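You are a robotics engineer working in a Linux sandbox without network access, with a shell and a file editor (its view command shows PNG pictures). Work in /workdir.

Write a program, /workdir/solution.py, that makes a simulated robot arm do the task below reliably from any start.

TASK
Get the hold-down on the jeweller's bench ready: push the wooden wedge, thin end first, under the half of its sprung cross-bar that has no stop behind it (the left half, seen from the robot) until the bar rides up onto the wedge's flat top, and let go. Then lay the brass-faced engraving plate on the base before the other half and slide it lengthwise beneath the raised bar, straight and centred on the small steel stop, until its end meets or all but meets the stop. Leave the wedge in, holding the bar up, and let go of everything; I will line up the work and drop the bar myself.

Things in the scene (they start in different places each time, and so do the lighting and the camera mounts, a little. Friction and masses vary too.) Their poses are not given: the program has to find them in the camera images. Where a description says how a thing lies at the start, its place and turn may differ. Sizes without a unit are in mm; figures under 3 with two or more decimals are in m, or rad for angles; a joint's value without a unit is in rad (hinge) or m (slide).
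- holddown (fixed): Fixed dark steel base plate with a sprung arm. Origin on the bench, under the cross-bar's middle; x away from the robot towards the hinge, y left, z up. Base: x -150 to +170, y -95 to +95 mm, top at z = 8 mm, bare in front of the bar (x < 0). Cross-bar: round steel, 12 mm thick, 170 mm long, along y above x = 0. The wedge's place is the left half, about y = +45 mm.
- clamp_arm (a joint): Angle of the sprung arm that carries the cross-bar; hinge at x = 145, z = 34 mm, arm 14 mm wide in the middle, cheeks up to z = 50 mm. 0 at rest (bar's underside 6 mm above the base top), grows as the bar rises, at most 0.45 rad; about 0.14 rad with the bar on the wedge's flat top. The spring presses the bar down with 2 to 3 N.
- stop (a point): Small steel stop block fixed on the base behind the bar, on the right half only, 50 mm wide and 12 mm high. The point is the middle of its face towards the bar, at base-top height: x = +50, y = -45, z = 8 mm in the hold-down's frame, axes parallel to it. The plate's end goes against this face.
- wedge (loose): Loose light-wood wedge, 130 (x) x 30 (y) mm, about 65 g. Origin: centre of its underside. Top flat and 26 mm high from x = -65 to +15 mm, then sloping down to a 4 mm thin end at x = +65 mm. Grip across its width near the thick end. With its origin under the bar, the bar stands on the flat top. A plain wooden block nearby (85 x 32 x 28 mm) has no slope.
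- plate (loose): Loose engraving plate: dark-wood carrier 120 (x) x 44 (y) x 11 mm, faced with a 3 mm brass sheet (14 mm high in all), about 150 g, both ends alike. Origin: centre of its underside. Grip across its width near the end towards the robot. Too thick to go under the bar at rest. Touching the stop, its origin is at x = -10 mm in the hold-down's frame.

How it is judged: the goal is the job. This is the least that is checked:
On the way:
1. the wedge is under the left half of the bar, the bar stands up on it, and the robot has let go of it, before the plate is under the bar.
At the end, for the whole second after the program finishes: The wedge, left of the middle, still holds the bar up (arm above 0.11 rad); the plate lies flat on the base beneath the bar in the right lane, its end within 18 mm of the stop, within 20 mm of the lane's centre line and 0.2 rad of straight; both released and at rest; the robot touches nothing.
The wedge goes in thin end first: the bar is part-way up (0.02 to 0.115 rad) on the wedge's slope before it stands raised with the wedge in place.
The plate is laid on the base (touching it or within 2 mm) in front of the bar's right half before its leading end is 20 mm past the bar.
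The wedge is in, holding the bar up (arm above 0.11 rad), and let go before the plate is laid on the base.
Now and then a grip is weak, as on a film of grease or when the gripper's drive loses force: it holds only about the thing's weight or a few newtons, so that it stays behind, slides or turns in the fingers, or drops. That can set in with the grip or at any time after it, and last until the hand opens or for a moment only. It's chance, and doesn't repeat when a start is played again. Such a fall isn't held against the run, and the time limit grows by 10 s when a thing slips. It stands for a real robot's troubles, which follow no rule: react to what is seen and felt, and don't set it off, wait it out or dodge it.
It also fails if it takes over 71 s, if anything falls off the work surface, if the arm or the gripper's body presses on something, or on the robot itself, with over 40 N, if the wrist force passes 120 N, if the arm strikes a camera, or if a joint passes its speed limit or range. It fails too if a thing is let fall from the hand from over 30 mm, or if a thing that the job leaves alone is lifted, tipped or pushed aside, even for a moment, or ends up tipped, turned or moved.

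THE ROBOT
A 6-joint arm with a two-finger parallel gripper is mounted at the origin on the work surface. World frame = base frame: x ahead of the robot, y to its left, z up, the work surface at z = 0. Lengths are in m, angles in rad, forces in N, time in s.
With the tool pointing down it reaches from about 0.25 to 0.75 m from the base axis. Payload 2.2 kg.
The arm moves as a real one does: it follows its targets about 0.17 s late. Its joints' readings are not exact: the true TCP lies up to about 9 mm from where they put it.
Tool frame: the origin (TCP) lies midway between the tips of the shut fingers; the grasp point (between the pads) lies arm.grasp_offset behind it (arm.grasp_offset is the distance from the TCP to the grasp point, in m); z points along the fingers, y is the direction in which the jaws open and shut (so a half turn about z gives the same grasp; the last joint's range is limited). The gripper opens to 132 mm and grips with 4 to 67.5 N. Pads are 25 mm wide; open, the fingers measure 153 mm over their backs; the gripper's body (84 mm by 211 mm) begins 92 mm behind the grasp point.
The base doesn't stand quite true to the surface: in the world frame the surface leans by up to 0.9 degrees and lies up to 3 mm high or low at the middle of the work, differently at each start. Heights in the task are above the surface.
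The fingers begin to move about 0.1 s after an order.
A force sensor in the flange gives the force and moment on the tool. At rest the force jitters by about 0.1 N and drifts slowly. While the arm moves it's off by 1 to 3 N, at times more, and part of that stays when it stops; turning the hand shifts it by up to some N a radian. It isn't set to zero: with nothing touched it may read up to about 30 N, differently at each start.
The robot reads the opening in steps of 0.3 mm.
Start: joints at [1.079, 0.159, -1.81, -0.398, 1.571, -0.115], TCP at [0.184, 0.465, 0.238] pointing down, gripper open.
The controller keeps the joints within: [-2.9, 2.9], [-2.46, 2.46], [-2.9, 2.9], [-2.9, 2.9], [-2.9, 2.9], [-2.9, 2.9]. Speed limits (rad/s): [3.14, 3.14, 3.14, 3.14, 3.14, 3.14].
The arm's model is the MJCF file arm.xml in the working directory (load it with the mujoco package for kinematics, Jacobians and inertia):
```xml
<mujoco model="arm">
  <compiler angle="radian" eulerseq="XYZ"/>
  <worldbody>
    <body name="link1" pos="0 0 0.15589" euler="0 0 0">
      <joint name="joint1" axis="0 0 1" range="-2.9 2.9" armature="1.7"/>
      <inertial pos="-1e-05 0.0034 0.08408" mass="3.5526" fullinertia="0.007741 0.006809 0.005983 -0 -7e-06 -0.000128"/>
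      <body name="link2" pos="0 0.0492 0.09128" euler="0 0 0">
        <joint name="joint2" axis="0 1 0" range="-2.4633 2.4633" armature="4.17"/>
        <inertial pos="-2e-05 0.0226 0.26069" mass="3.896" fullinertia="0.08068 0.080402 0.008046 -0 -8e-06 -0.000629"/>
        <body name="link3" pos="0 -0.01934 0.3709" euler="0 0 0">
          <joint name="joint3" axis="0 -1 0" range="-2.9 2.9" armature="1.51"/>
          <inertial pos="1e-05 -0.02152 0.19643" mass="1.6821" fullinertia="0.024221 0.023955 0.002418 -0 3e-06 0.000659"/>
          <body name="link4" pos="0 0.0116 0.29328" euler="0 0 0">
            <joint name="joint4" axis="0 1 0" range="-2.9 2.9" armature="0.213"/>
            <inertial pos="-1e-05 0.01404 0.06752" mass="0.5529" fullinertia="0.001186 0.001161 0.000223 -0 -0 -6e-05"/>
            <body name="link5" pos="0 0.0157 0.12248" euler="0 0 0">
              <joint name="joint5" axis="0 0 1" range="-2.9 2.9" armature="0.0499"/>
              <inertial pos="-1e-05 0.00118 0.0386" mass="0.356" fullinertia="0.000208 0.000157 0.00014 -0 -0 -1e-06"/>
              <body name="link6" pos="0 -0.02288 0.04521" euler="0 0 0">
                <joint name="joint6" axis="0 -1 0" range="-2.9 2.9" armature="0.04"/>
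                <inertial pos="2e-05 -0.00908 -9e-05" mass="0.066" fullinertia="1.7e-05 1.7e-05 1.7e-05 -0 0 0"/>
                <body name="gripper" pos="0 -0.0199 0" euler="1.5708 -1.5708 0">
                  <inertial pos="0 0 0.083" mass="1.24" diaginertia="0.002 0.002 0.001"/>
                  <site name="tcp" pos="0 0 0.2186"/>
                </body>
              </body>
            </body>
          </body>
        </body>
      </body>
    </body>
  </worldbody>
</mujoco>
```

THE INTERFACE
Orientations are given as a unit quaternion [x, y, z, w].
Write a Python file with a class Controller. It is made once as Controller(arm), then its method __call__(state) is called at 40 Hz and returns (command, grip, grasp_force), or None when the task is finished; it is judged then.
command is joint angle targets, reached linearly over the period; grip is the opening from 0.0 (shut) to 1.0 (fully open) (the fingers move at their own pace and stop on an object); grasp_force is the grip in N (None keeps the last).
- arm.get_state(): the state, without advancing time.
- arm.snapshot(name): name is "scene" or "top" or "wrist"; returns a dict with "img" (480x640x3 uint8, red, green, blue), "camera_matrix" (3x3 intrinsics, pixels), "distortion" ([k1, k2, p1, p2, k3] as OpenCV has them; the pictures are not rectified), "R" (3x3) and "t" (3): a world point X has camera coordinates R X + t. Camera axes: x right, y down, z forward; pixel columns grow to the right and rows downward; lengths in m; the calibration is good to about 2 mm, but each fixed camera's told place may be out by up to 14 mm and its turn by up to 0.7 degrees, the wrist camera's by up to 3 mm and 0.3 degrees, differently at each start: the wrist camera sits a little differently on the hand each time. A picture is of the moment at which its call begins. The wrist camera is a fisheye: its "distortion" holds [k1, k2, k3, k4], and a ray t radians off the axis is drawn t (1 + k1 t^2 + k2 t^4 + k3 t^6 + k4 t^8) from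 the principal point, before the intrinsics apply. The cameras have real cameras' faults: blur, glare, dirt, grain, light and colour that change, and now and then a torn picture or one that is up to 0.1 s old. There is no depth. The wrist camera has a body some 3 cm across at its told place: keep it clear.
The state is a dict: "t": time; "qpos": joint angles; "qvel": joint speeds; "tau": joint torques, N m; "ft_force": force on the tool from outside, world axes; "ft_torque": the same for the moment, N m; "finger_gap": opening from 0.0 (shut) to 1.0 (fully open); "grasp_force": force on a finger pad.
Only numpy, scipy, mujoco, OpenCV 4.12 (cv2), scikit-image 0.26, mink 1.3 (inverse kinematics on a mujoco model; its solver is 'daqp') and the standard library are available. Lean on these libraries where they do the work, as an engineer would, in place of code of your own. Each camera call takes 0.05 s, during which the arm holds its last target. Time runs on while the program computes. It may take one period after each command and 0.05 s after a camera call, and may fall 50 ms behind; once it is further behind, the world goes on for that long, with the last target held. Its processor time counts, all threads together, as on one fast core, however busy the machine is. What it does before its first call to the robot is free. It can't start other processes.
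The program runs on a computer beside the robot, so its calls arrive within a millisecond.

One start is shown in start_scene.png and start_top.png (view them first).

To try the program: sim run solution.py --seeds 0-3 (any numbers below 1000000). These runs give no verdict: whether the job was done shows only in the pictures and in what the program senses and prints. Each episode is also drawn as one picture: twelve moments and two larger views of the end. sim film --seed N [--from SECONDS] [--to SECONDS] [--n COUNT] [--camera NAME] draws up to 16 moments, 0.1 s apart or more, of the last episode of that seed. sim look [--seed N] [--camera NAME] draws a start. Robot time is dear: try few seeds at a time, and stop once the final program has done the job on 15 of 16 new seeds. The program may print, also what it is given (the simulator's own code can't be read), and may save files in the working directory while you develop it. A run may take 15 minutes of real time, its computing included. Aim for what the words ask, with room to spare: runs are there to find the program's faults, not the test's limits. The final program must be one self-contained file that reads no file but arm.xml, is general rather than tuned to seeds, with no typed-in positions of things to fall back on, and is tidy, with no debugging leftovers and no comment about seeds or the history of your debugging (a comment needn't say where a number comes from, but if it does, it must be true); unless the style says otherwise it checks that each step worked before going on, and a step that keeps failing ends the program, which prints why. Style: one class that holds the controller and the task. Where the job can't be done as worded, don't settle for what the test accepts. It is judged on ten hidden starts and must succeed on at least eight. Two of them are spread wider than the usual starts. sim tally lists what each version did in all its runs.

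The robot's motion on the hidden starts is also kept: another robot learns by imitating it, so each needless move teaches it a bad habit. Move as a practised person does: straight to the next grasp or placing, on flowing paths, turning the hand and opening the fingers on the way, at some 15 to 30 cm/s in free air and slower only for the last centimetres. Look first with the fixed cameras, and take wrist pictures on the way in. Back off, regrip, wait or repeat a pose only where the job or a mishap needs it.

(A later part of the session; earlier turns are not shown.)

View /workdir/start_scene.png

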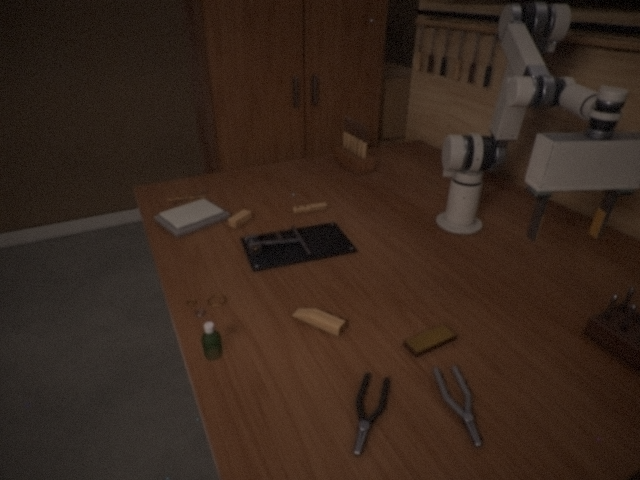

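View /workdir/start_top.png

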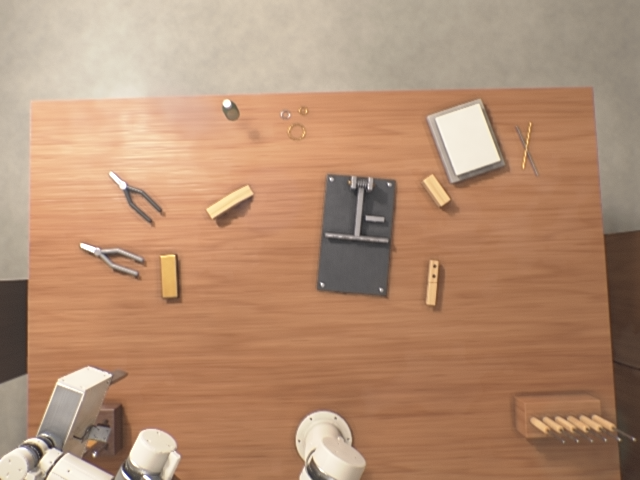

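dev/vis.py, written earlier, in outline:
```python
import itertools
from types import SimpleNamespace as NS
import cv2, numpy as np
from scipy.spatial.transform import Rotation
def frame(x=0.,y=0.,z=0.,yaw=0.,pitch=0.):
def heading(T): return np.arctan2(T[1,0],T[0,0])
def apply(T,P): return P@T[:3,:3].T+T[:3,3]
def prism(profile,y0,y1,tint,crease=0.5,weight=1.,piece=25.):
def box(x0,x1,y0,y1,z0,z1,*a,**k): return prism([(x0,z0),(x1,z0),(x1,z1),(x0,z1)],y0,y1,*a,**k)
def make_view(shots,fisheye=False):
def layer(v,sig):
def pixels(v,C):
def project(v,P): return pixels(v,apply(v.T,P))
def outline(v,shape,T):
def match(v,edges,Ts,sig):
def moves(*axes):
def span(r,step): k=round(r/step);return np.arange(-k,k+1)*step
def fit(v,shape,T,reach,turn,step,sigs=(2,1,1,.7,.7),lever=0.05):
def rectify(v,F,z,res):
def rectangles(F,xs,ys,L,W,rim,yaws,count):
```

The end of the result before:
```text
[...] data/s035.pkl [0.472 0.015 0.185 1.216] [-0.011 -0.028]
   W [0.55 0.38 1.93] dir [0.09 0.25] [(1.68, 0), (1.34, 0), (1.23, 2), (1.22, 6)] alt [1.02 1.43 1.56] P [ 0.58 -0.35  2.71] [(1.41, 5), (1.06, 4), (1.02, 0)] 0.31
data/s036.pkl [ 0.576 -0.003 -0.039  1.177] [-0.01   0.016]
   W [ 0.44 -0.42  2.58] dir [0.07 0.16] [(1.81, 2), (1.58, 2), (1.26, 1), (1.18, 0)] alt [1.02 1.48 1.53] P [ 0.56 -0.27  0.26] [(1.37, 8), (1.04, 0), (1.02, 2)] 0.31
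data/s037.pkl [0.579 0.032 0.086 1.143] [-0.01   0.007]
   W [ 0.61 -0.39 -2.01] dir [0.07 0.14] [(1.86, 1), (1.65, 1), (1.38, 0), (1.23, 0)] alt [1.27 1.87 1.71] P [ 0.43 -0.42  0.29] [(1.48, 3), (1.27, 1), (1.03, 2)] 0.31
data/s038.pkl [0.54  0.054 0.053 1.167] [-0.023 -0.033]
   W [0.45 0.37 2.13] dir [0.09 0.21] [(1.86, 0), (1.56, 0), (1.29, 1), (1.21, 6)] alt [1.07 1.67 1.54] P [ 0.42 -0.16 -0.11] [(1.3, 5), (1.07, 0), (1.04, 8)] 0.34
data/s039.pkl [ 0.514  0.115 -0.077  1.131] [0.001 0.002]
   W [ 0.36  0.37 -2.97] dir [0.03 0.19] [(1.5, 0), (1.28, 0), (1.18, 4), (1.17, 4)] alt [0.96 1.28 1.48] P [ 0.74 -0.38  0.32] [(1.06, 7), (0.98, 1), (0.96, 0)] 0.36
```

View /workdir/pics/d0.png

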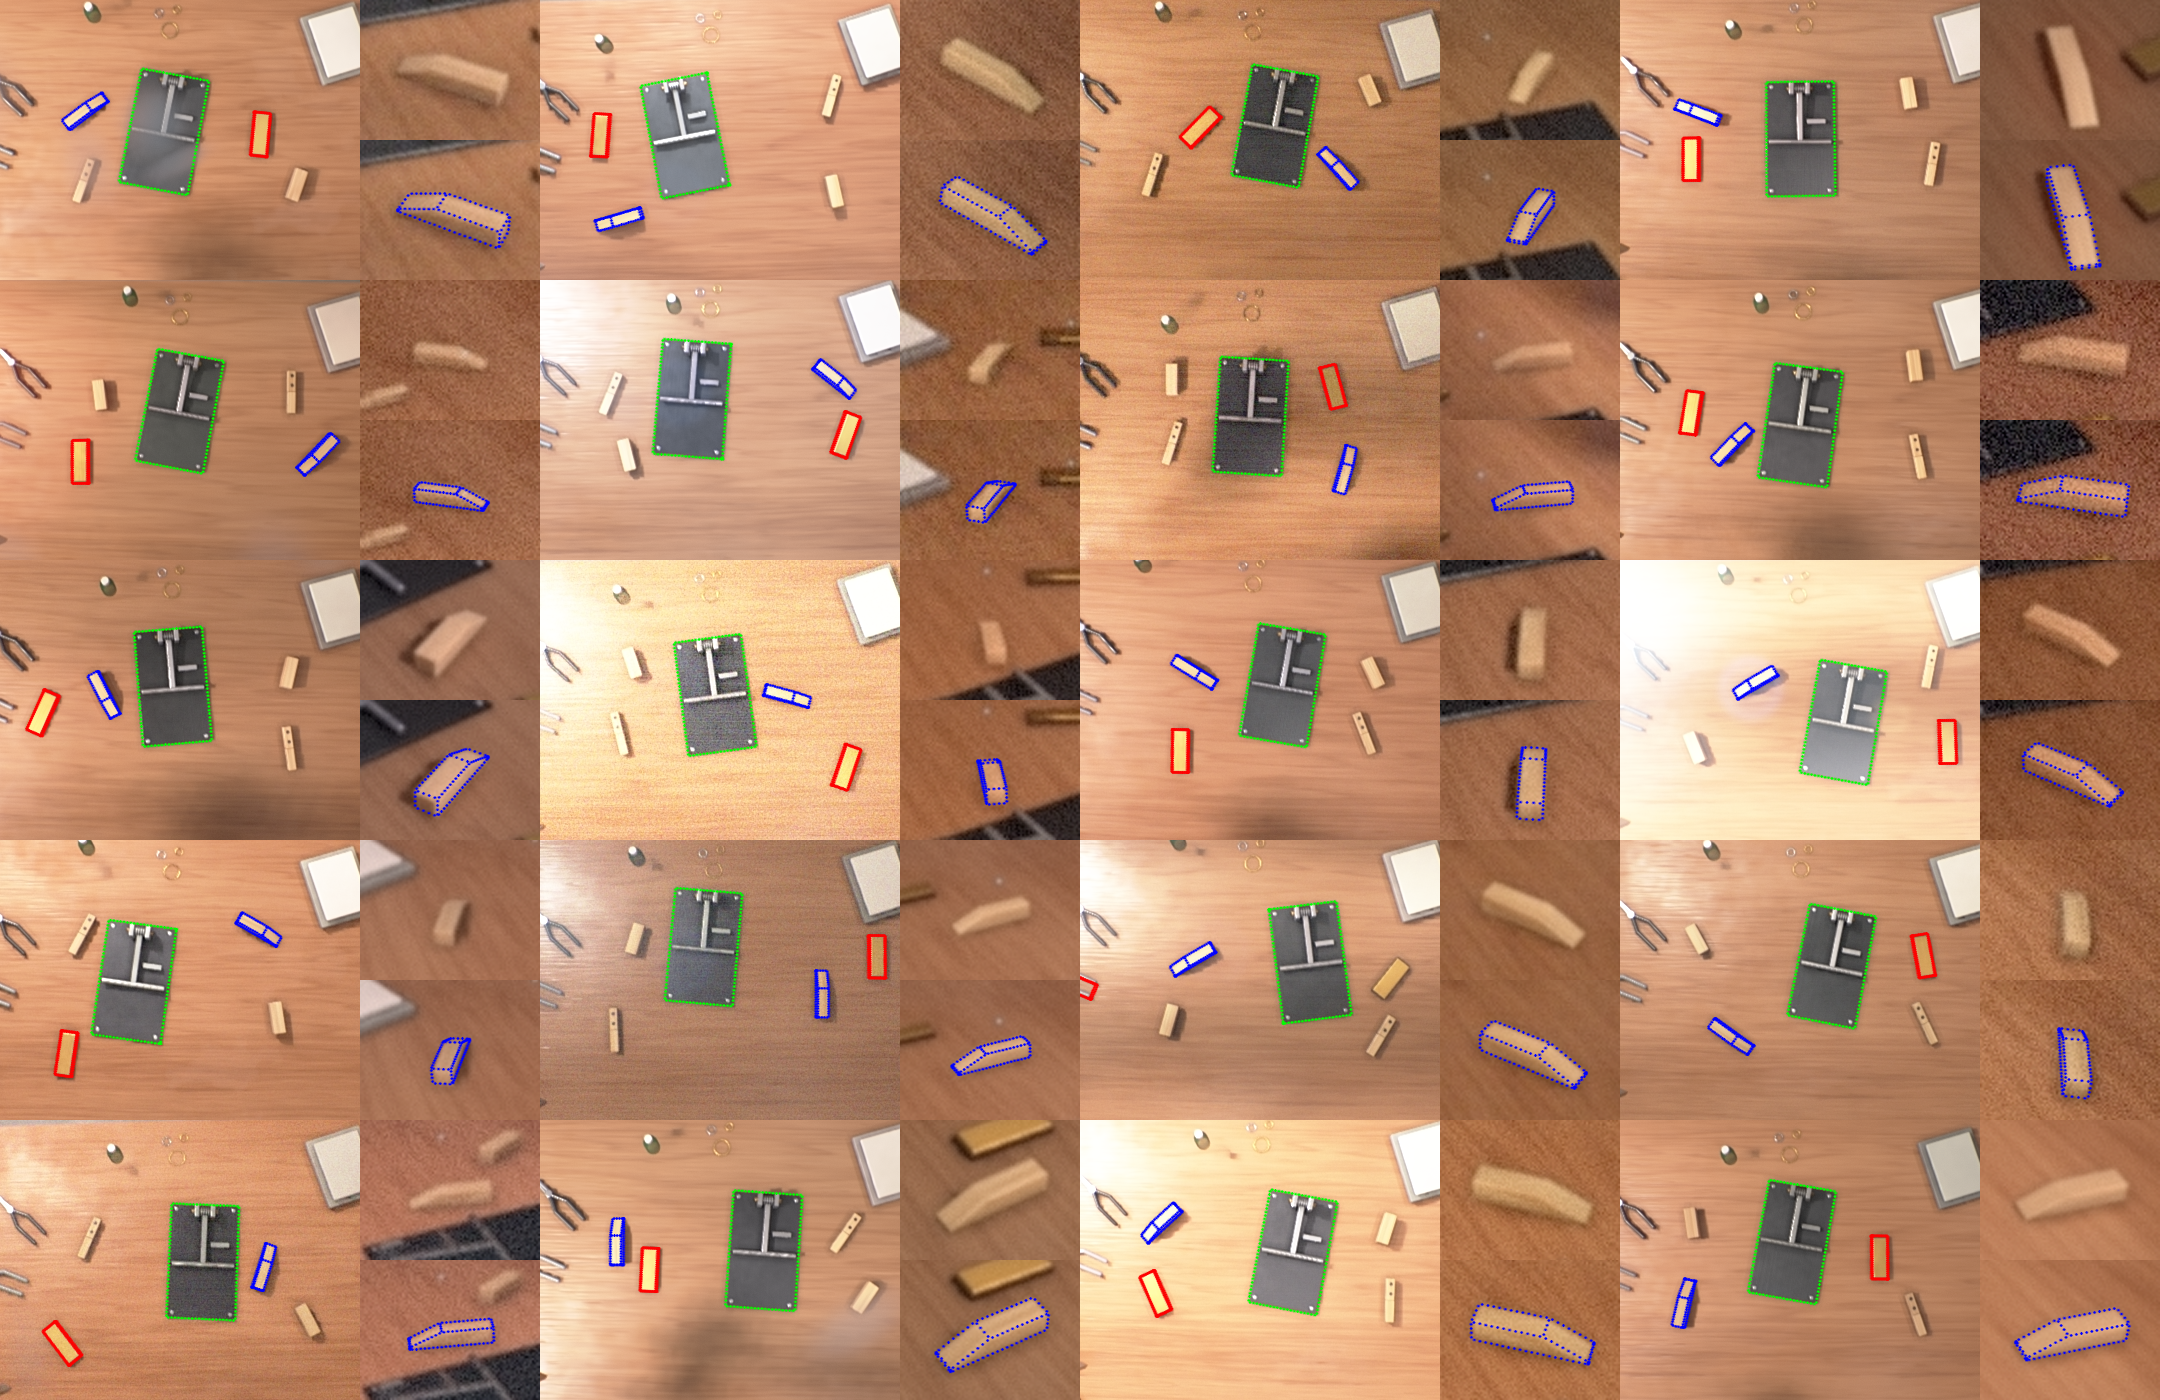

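```bash
cd /workdir; cat > dev/t2.py <<'E'
import sys,pickle,glob,time;sys.path.insert(0,'dev')
from vis import *
import mujoco
from scipy.optimize import minimize
m=mujoco.MjModel.from_xml_path('arm.xml');dd=mujoco.MjData(m)
def fingers(g,w=12.5,t=2.5,l=46,o=10.5,w2=13,z2=0):
    return [p for s in (-1,1) for p in (box(-w,w,*sorted((s*g,s*(g+t))),-l,0,(0,0,0),crease=.5,piece=15),box(-w2,w2,*sorted((s*(g+t),s*(g+o))),-80,z2,(0,1,-1),crease=.3,piece=15))]
V=[]
for f in sorted(glob.glob('data/s*')):
    d=pickle.load(open(f,'rb'));v=make_view([d['wrist']],True)
    dd.qpos[:]=d['st']['qpos'];mujoco.mj_kinematics(m,dd);T=np.eye(4);T[:3,:3]=dd.site_xmat[0].reshape(3,3);T[:3,3]=dd.site_xpos[0]
    v.T=v.T@T;v.hidden=np.zeros((480,640),bool);v.hidden[355:]=True;V.append(v)
def cal(v,sh):
    e=outline(v,sh,np.eye(4));a=span(.005,.00125);Ts=moves(a,a,a,[0]);T=Ts[match(v,e,Ts,1.5).argmax()]
    for st in (.0007,.0004,.0002,.0001):
        a=[-st,0,st];Ts=T@moves(a,a,a,[0]);s=match(v,e,Ts,.7);T=Ts[s.argmax()]
    return T,s.max()
def obj(p): return -np.mean([cal(v,fingers(66,*p))[1] for v in V[::3]])
p=minimize(obj,[12.5,2.5,46,10.5,13,0],method='Powell',options=dict(maxiter=2,xtol=.05,ftol=.01),bounds=[(11,14),(1,4),(40,52),(9,12),(11,15),(-2,2)]).x;print(p)
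sh=fingers(66,*p);R=[cal(v,sh) for v in V];o=np.array([[*T[:3,3]*1e3,s] for T,s in R]);print(o.round(2),o.mean(0),o.std(0))
tl=[]
for v,(T,s) in list(zip(V,R))[:4]:
    im=cv2.resize(v.img[250:390,50:600,::-1].astype('u1'),None,fx=3,fy=3,interpolation=cv2.INTER_CUBIC);draw(im,v,sh,T,(0,255,0),3,(50,250));tl.append(im)
cv2.imwrite('pics/f.png',np.vstack(tl))
E
time python dev/t2.py
```

View /workdir/pics/f.png

```text
[11.65298206  2.12923136 46.65261188 10.12774399 11.83121678  1.19741328]
[[-1.25  0.7  -4.25  0.4 ]
 [-0.5  -1.95 -3.9   0.4 ]
 [-1.55  0.5  -3.2   0.49]
 [ 0.75  0.1  -4.9   0.5 ]
 [ 1.35  0.6  -4.05  0.47]
 [ 3.55  0.   -4.4   0.42]
 [ 0.2   0.7  -4.3   0.41]
 [ 0.65 -0.55 -3.8   0.45]
 [ 0.2  -0.85 -3.45  0.44]
 [ 0.85  1.15 -4.9   0.43]
 [-1.15 -2.   -2.    0.5 ]
 [-1.65  0.65 -3.8   0.48]
 [ 1.85 -0.2  -5.3   0.5 ]
 [ 0.75  1.85 -4.6   0.48]
 [-0.3   0.7  -4.1   0.42]
 [ 1.35 -2.9  -5.7   0.45]
 [-0.85 -0.6  -5.8   0.44]
 [ 2.1  -0.75 -4.2   0.39]
 [-1.05  0.3  -6.4   0.37]
 [ 0.1  -1.65 -3.6   0.51]
 [ 0.65  0.2  -4.8   0.48]
 [ 1.3   0.3  -4.5   0.54]
 [-0.4   0.6  -2.5   0.43]
 [-0.1   0.4  -6.    0.42]
 [ 2.8  -2.   -5.    0.36]
 [ 0.3  -2.5  -5.3   0.44]
 [-1.65 -0.75 -4.45  0.42]
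 [ 0.75  1.95 -1.35  0.44]
 [ 2.2  -1.05 -1.6   0.39]
 [-1.    0.4  -4.8   0.49]
 [-0.9  -0.1  -2.4   0.46]
 [ 2.3   1.9  -5.4   0.49]
 [ 0.65 -0.65 -5.5   0.49]
 [ 3.45 -0.1  -3.6   0.48]
 [-1.15 -0.95 -3.7   0.45]
 [-1.05  1.15 -4.35  0.44]
 [ 0.85  1.25 -2.    0.49]
 [-0.15 -0.85 -1.2   0.32]
 [-0.6   0.5  -4.6   0.48]
 [ 1.65  1.45 -3.45  0.49]] [ 0.3825     -0.07625    -4.07875     0.44811918] [1.36727603 1.17770898 1.26460901 0.04581522]

real	0m21.279s
user	0m21.357s
sys	0m0.320s
```

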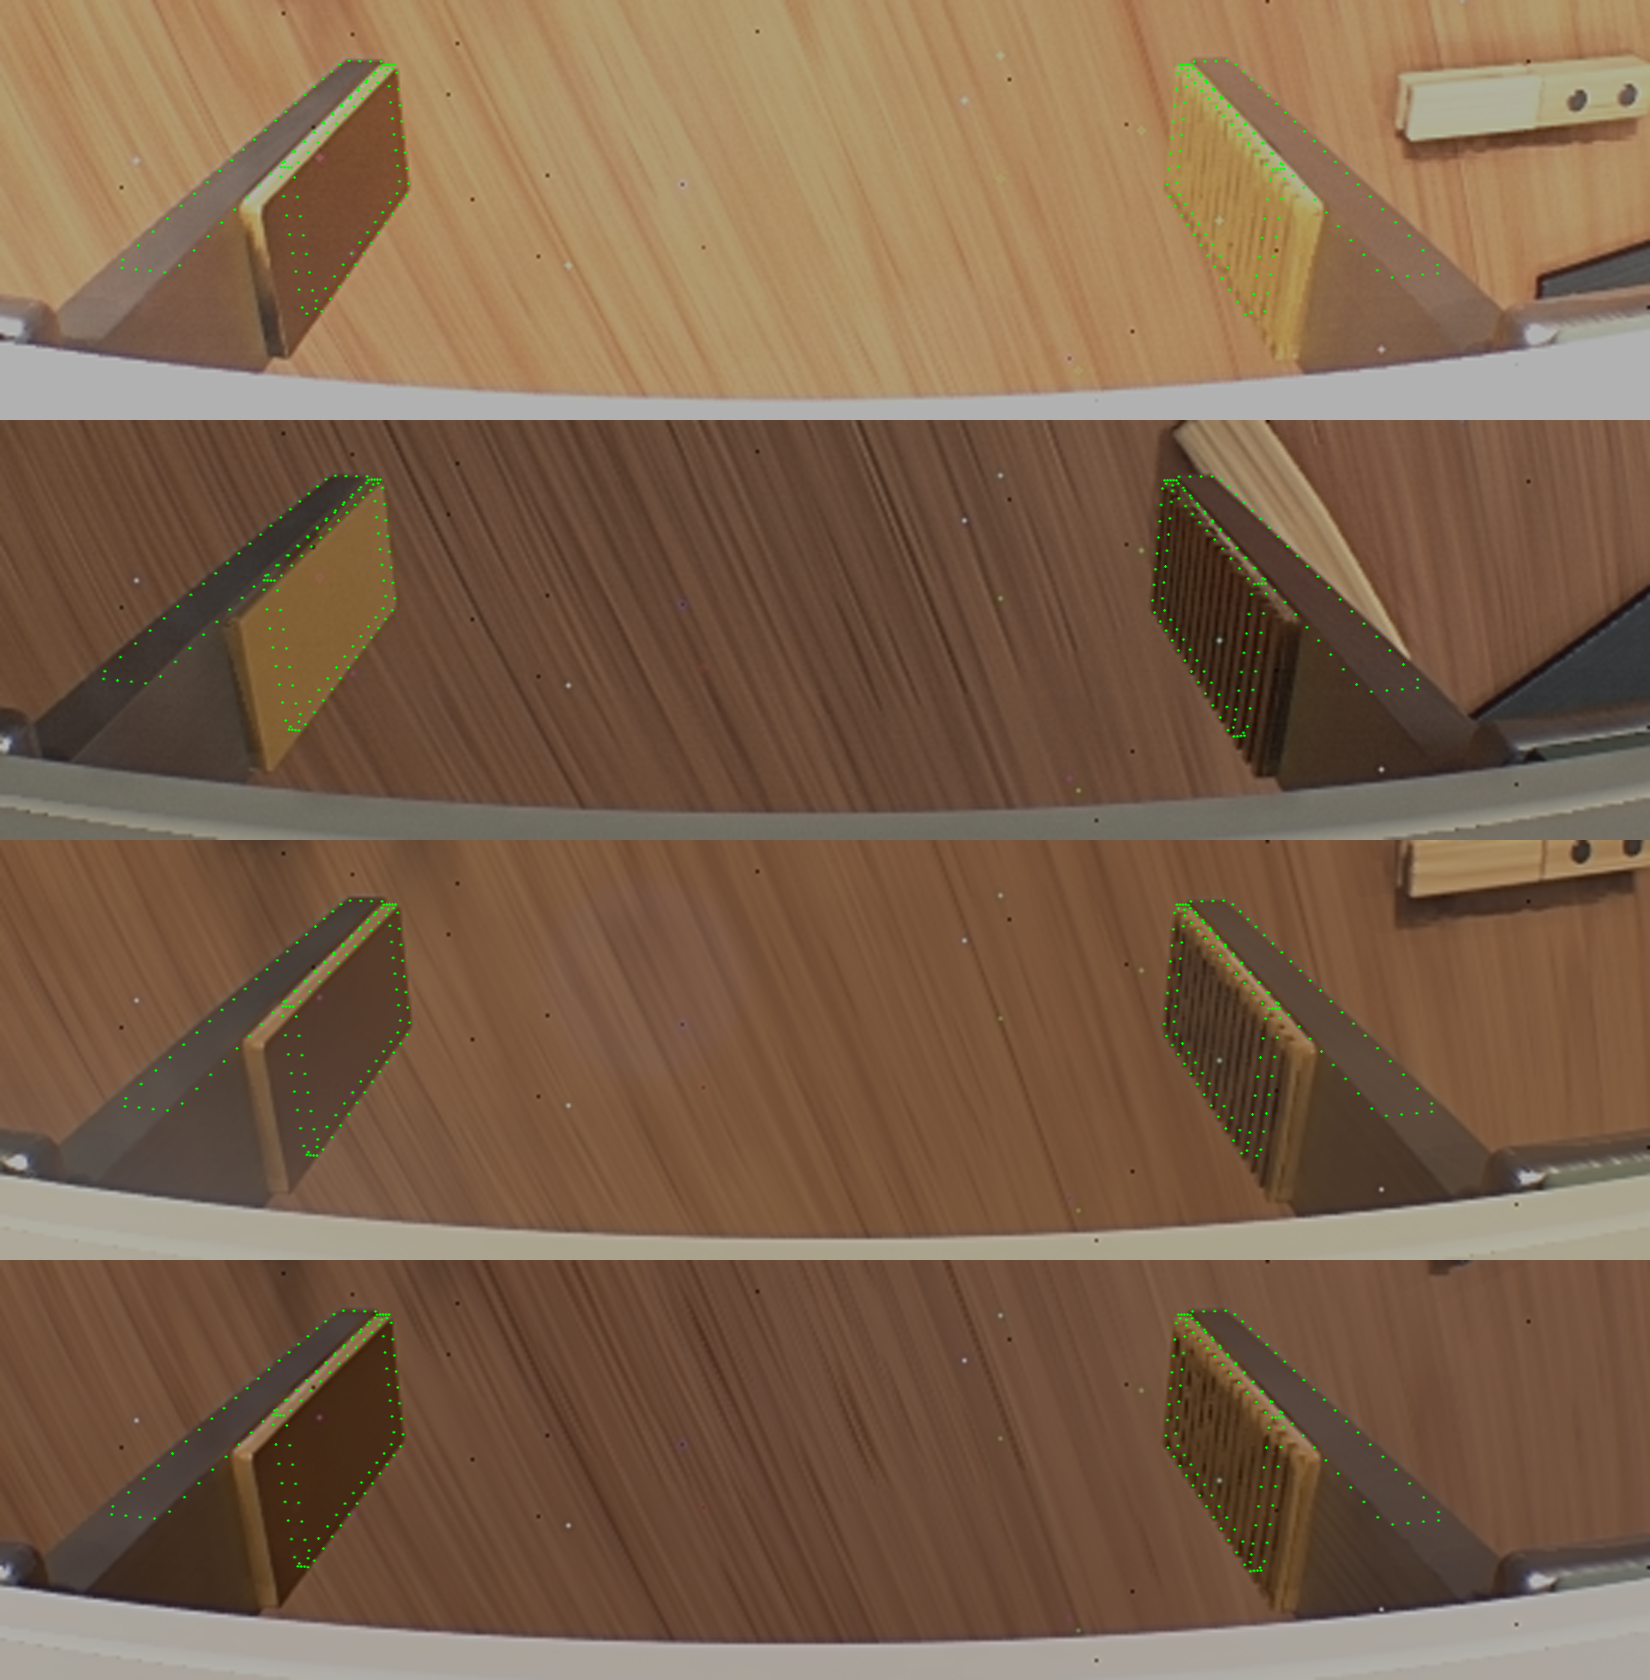

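```bash
cd /workdir; sed -i 's/-80,z2/-100,z2/; s/\[12.5,2.5,46,10.5,13,0\]/[12.3,2.3,62,10.3,12.3,1]/; s/(40,52)/(56,68)/; s/(-2,2)\]/(-2,4)]/; s/a=span(.005,.00125);Ts=moves(a,a,a,\[0\])/a=span(.005,.00125);Ts=moves(a,a,a-.002,[0])/; s/print(o.round(2),/print(o[:,2].round(1),/;s/maxiter=2/maxiter=3/' dev/t2.py; python dev/t2.py
```

View /workdir/pics/f.png

```text
[11.70820393  2.08039848 59.06569465 10.07017659 11.94427191  0.36220464]
[-3.6 -2.1 -1.7 -3.5 -0.6 -3.5 -4.5 -4.4 -3.3 -2.8 -2.3 -1.4 -5.8 -5.8
 -4.7 -6.  -6.4 -5.2 -3.8 -2.3 -3.9 -4.3 -2.7 -5.6 -2.  -3.6 -3.2 -2.
 -1.5 -4.9 -2.2 -2.6 -4.2 -1.8 -4.3 -0.2 -2.5 -1.6 -5.6 -1.8] [ 0.4225     -0.07125    -3.36        0.49092806] [1.36078792 1.15335855 1.56537535 0.04349353]
```

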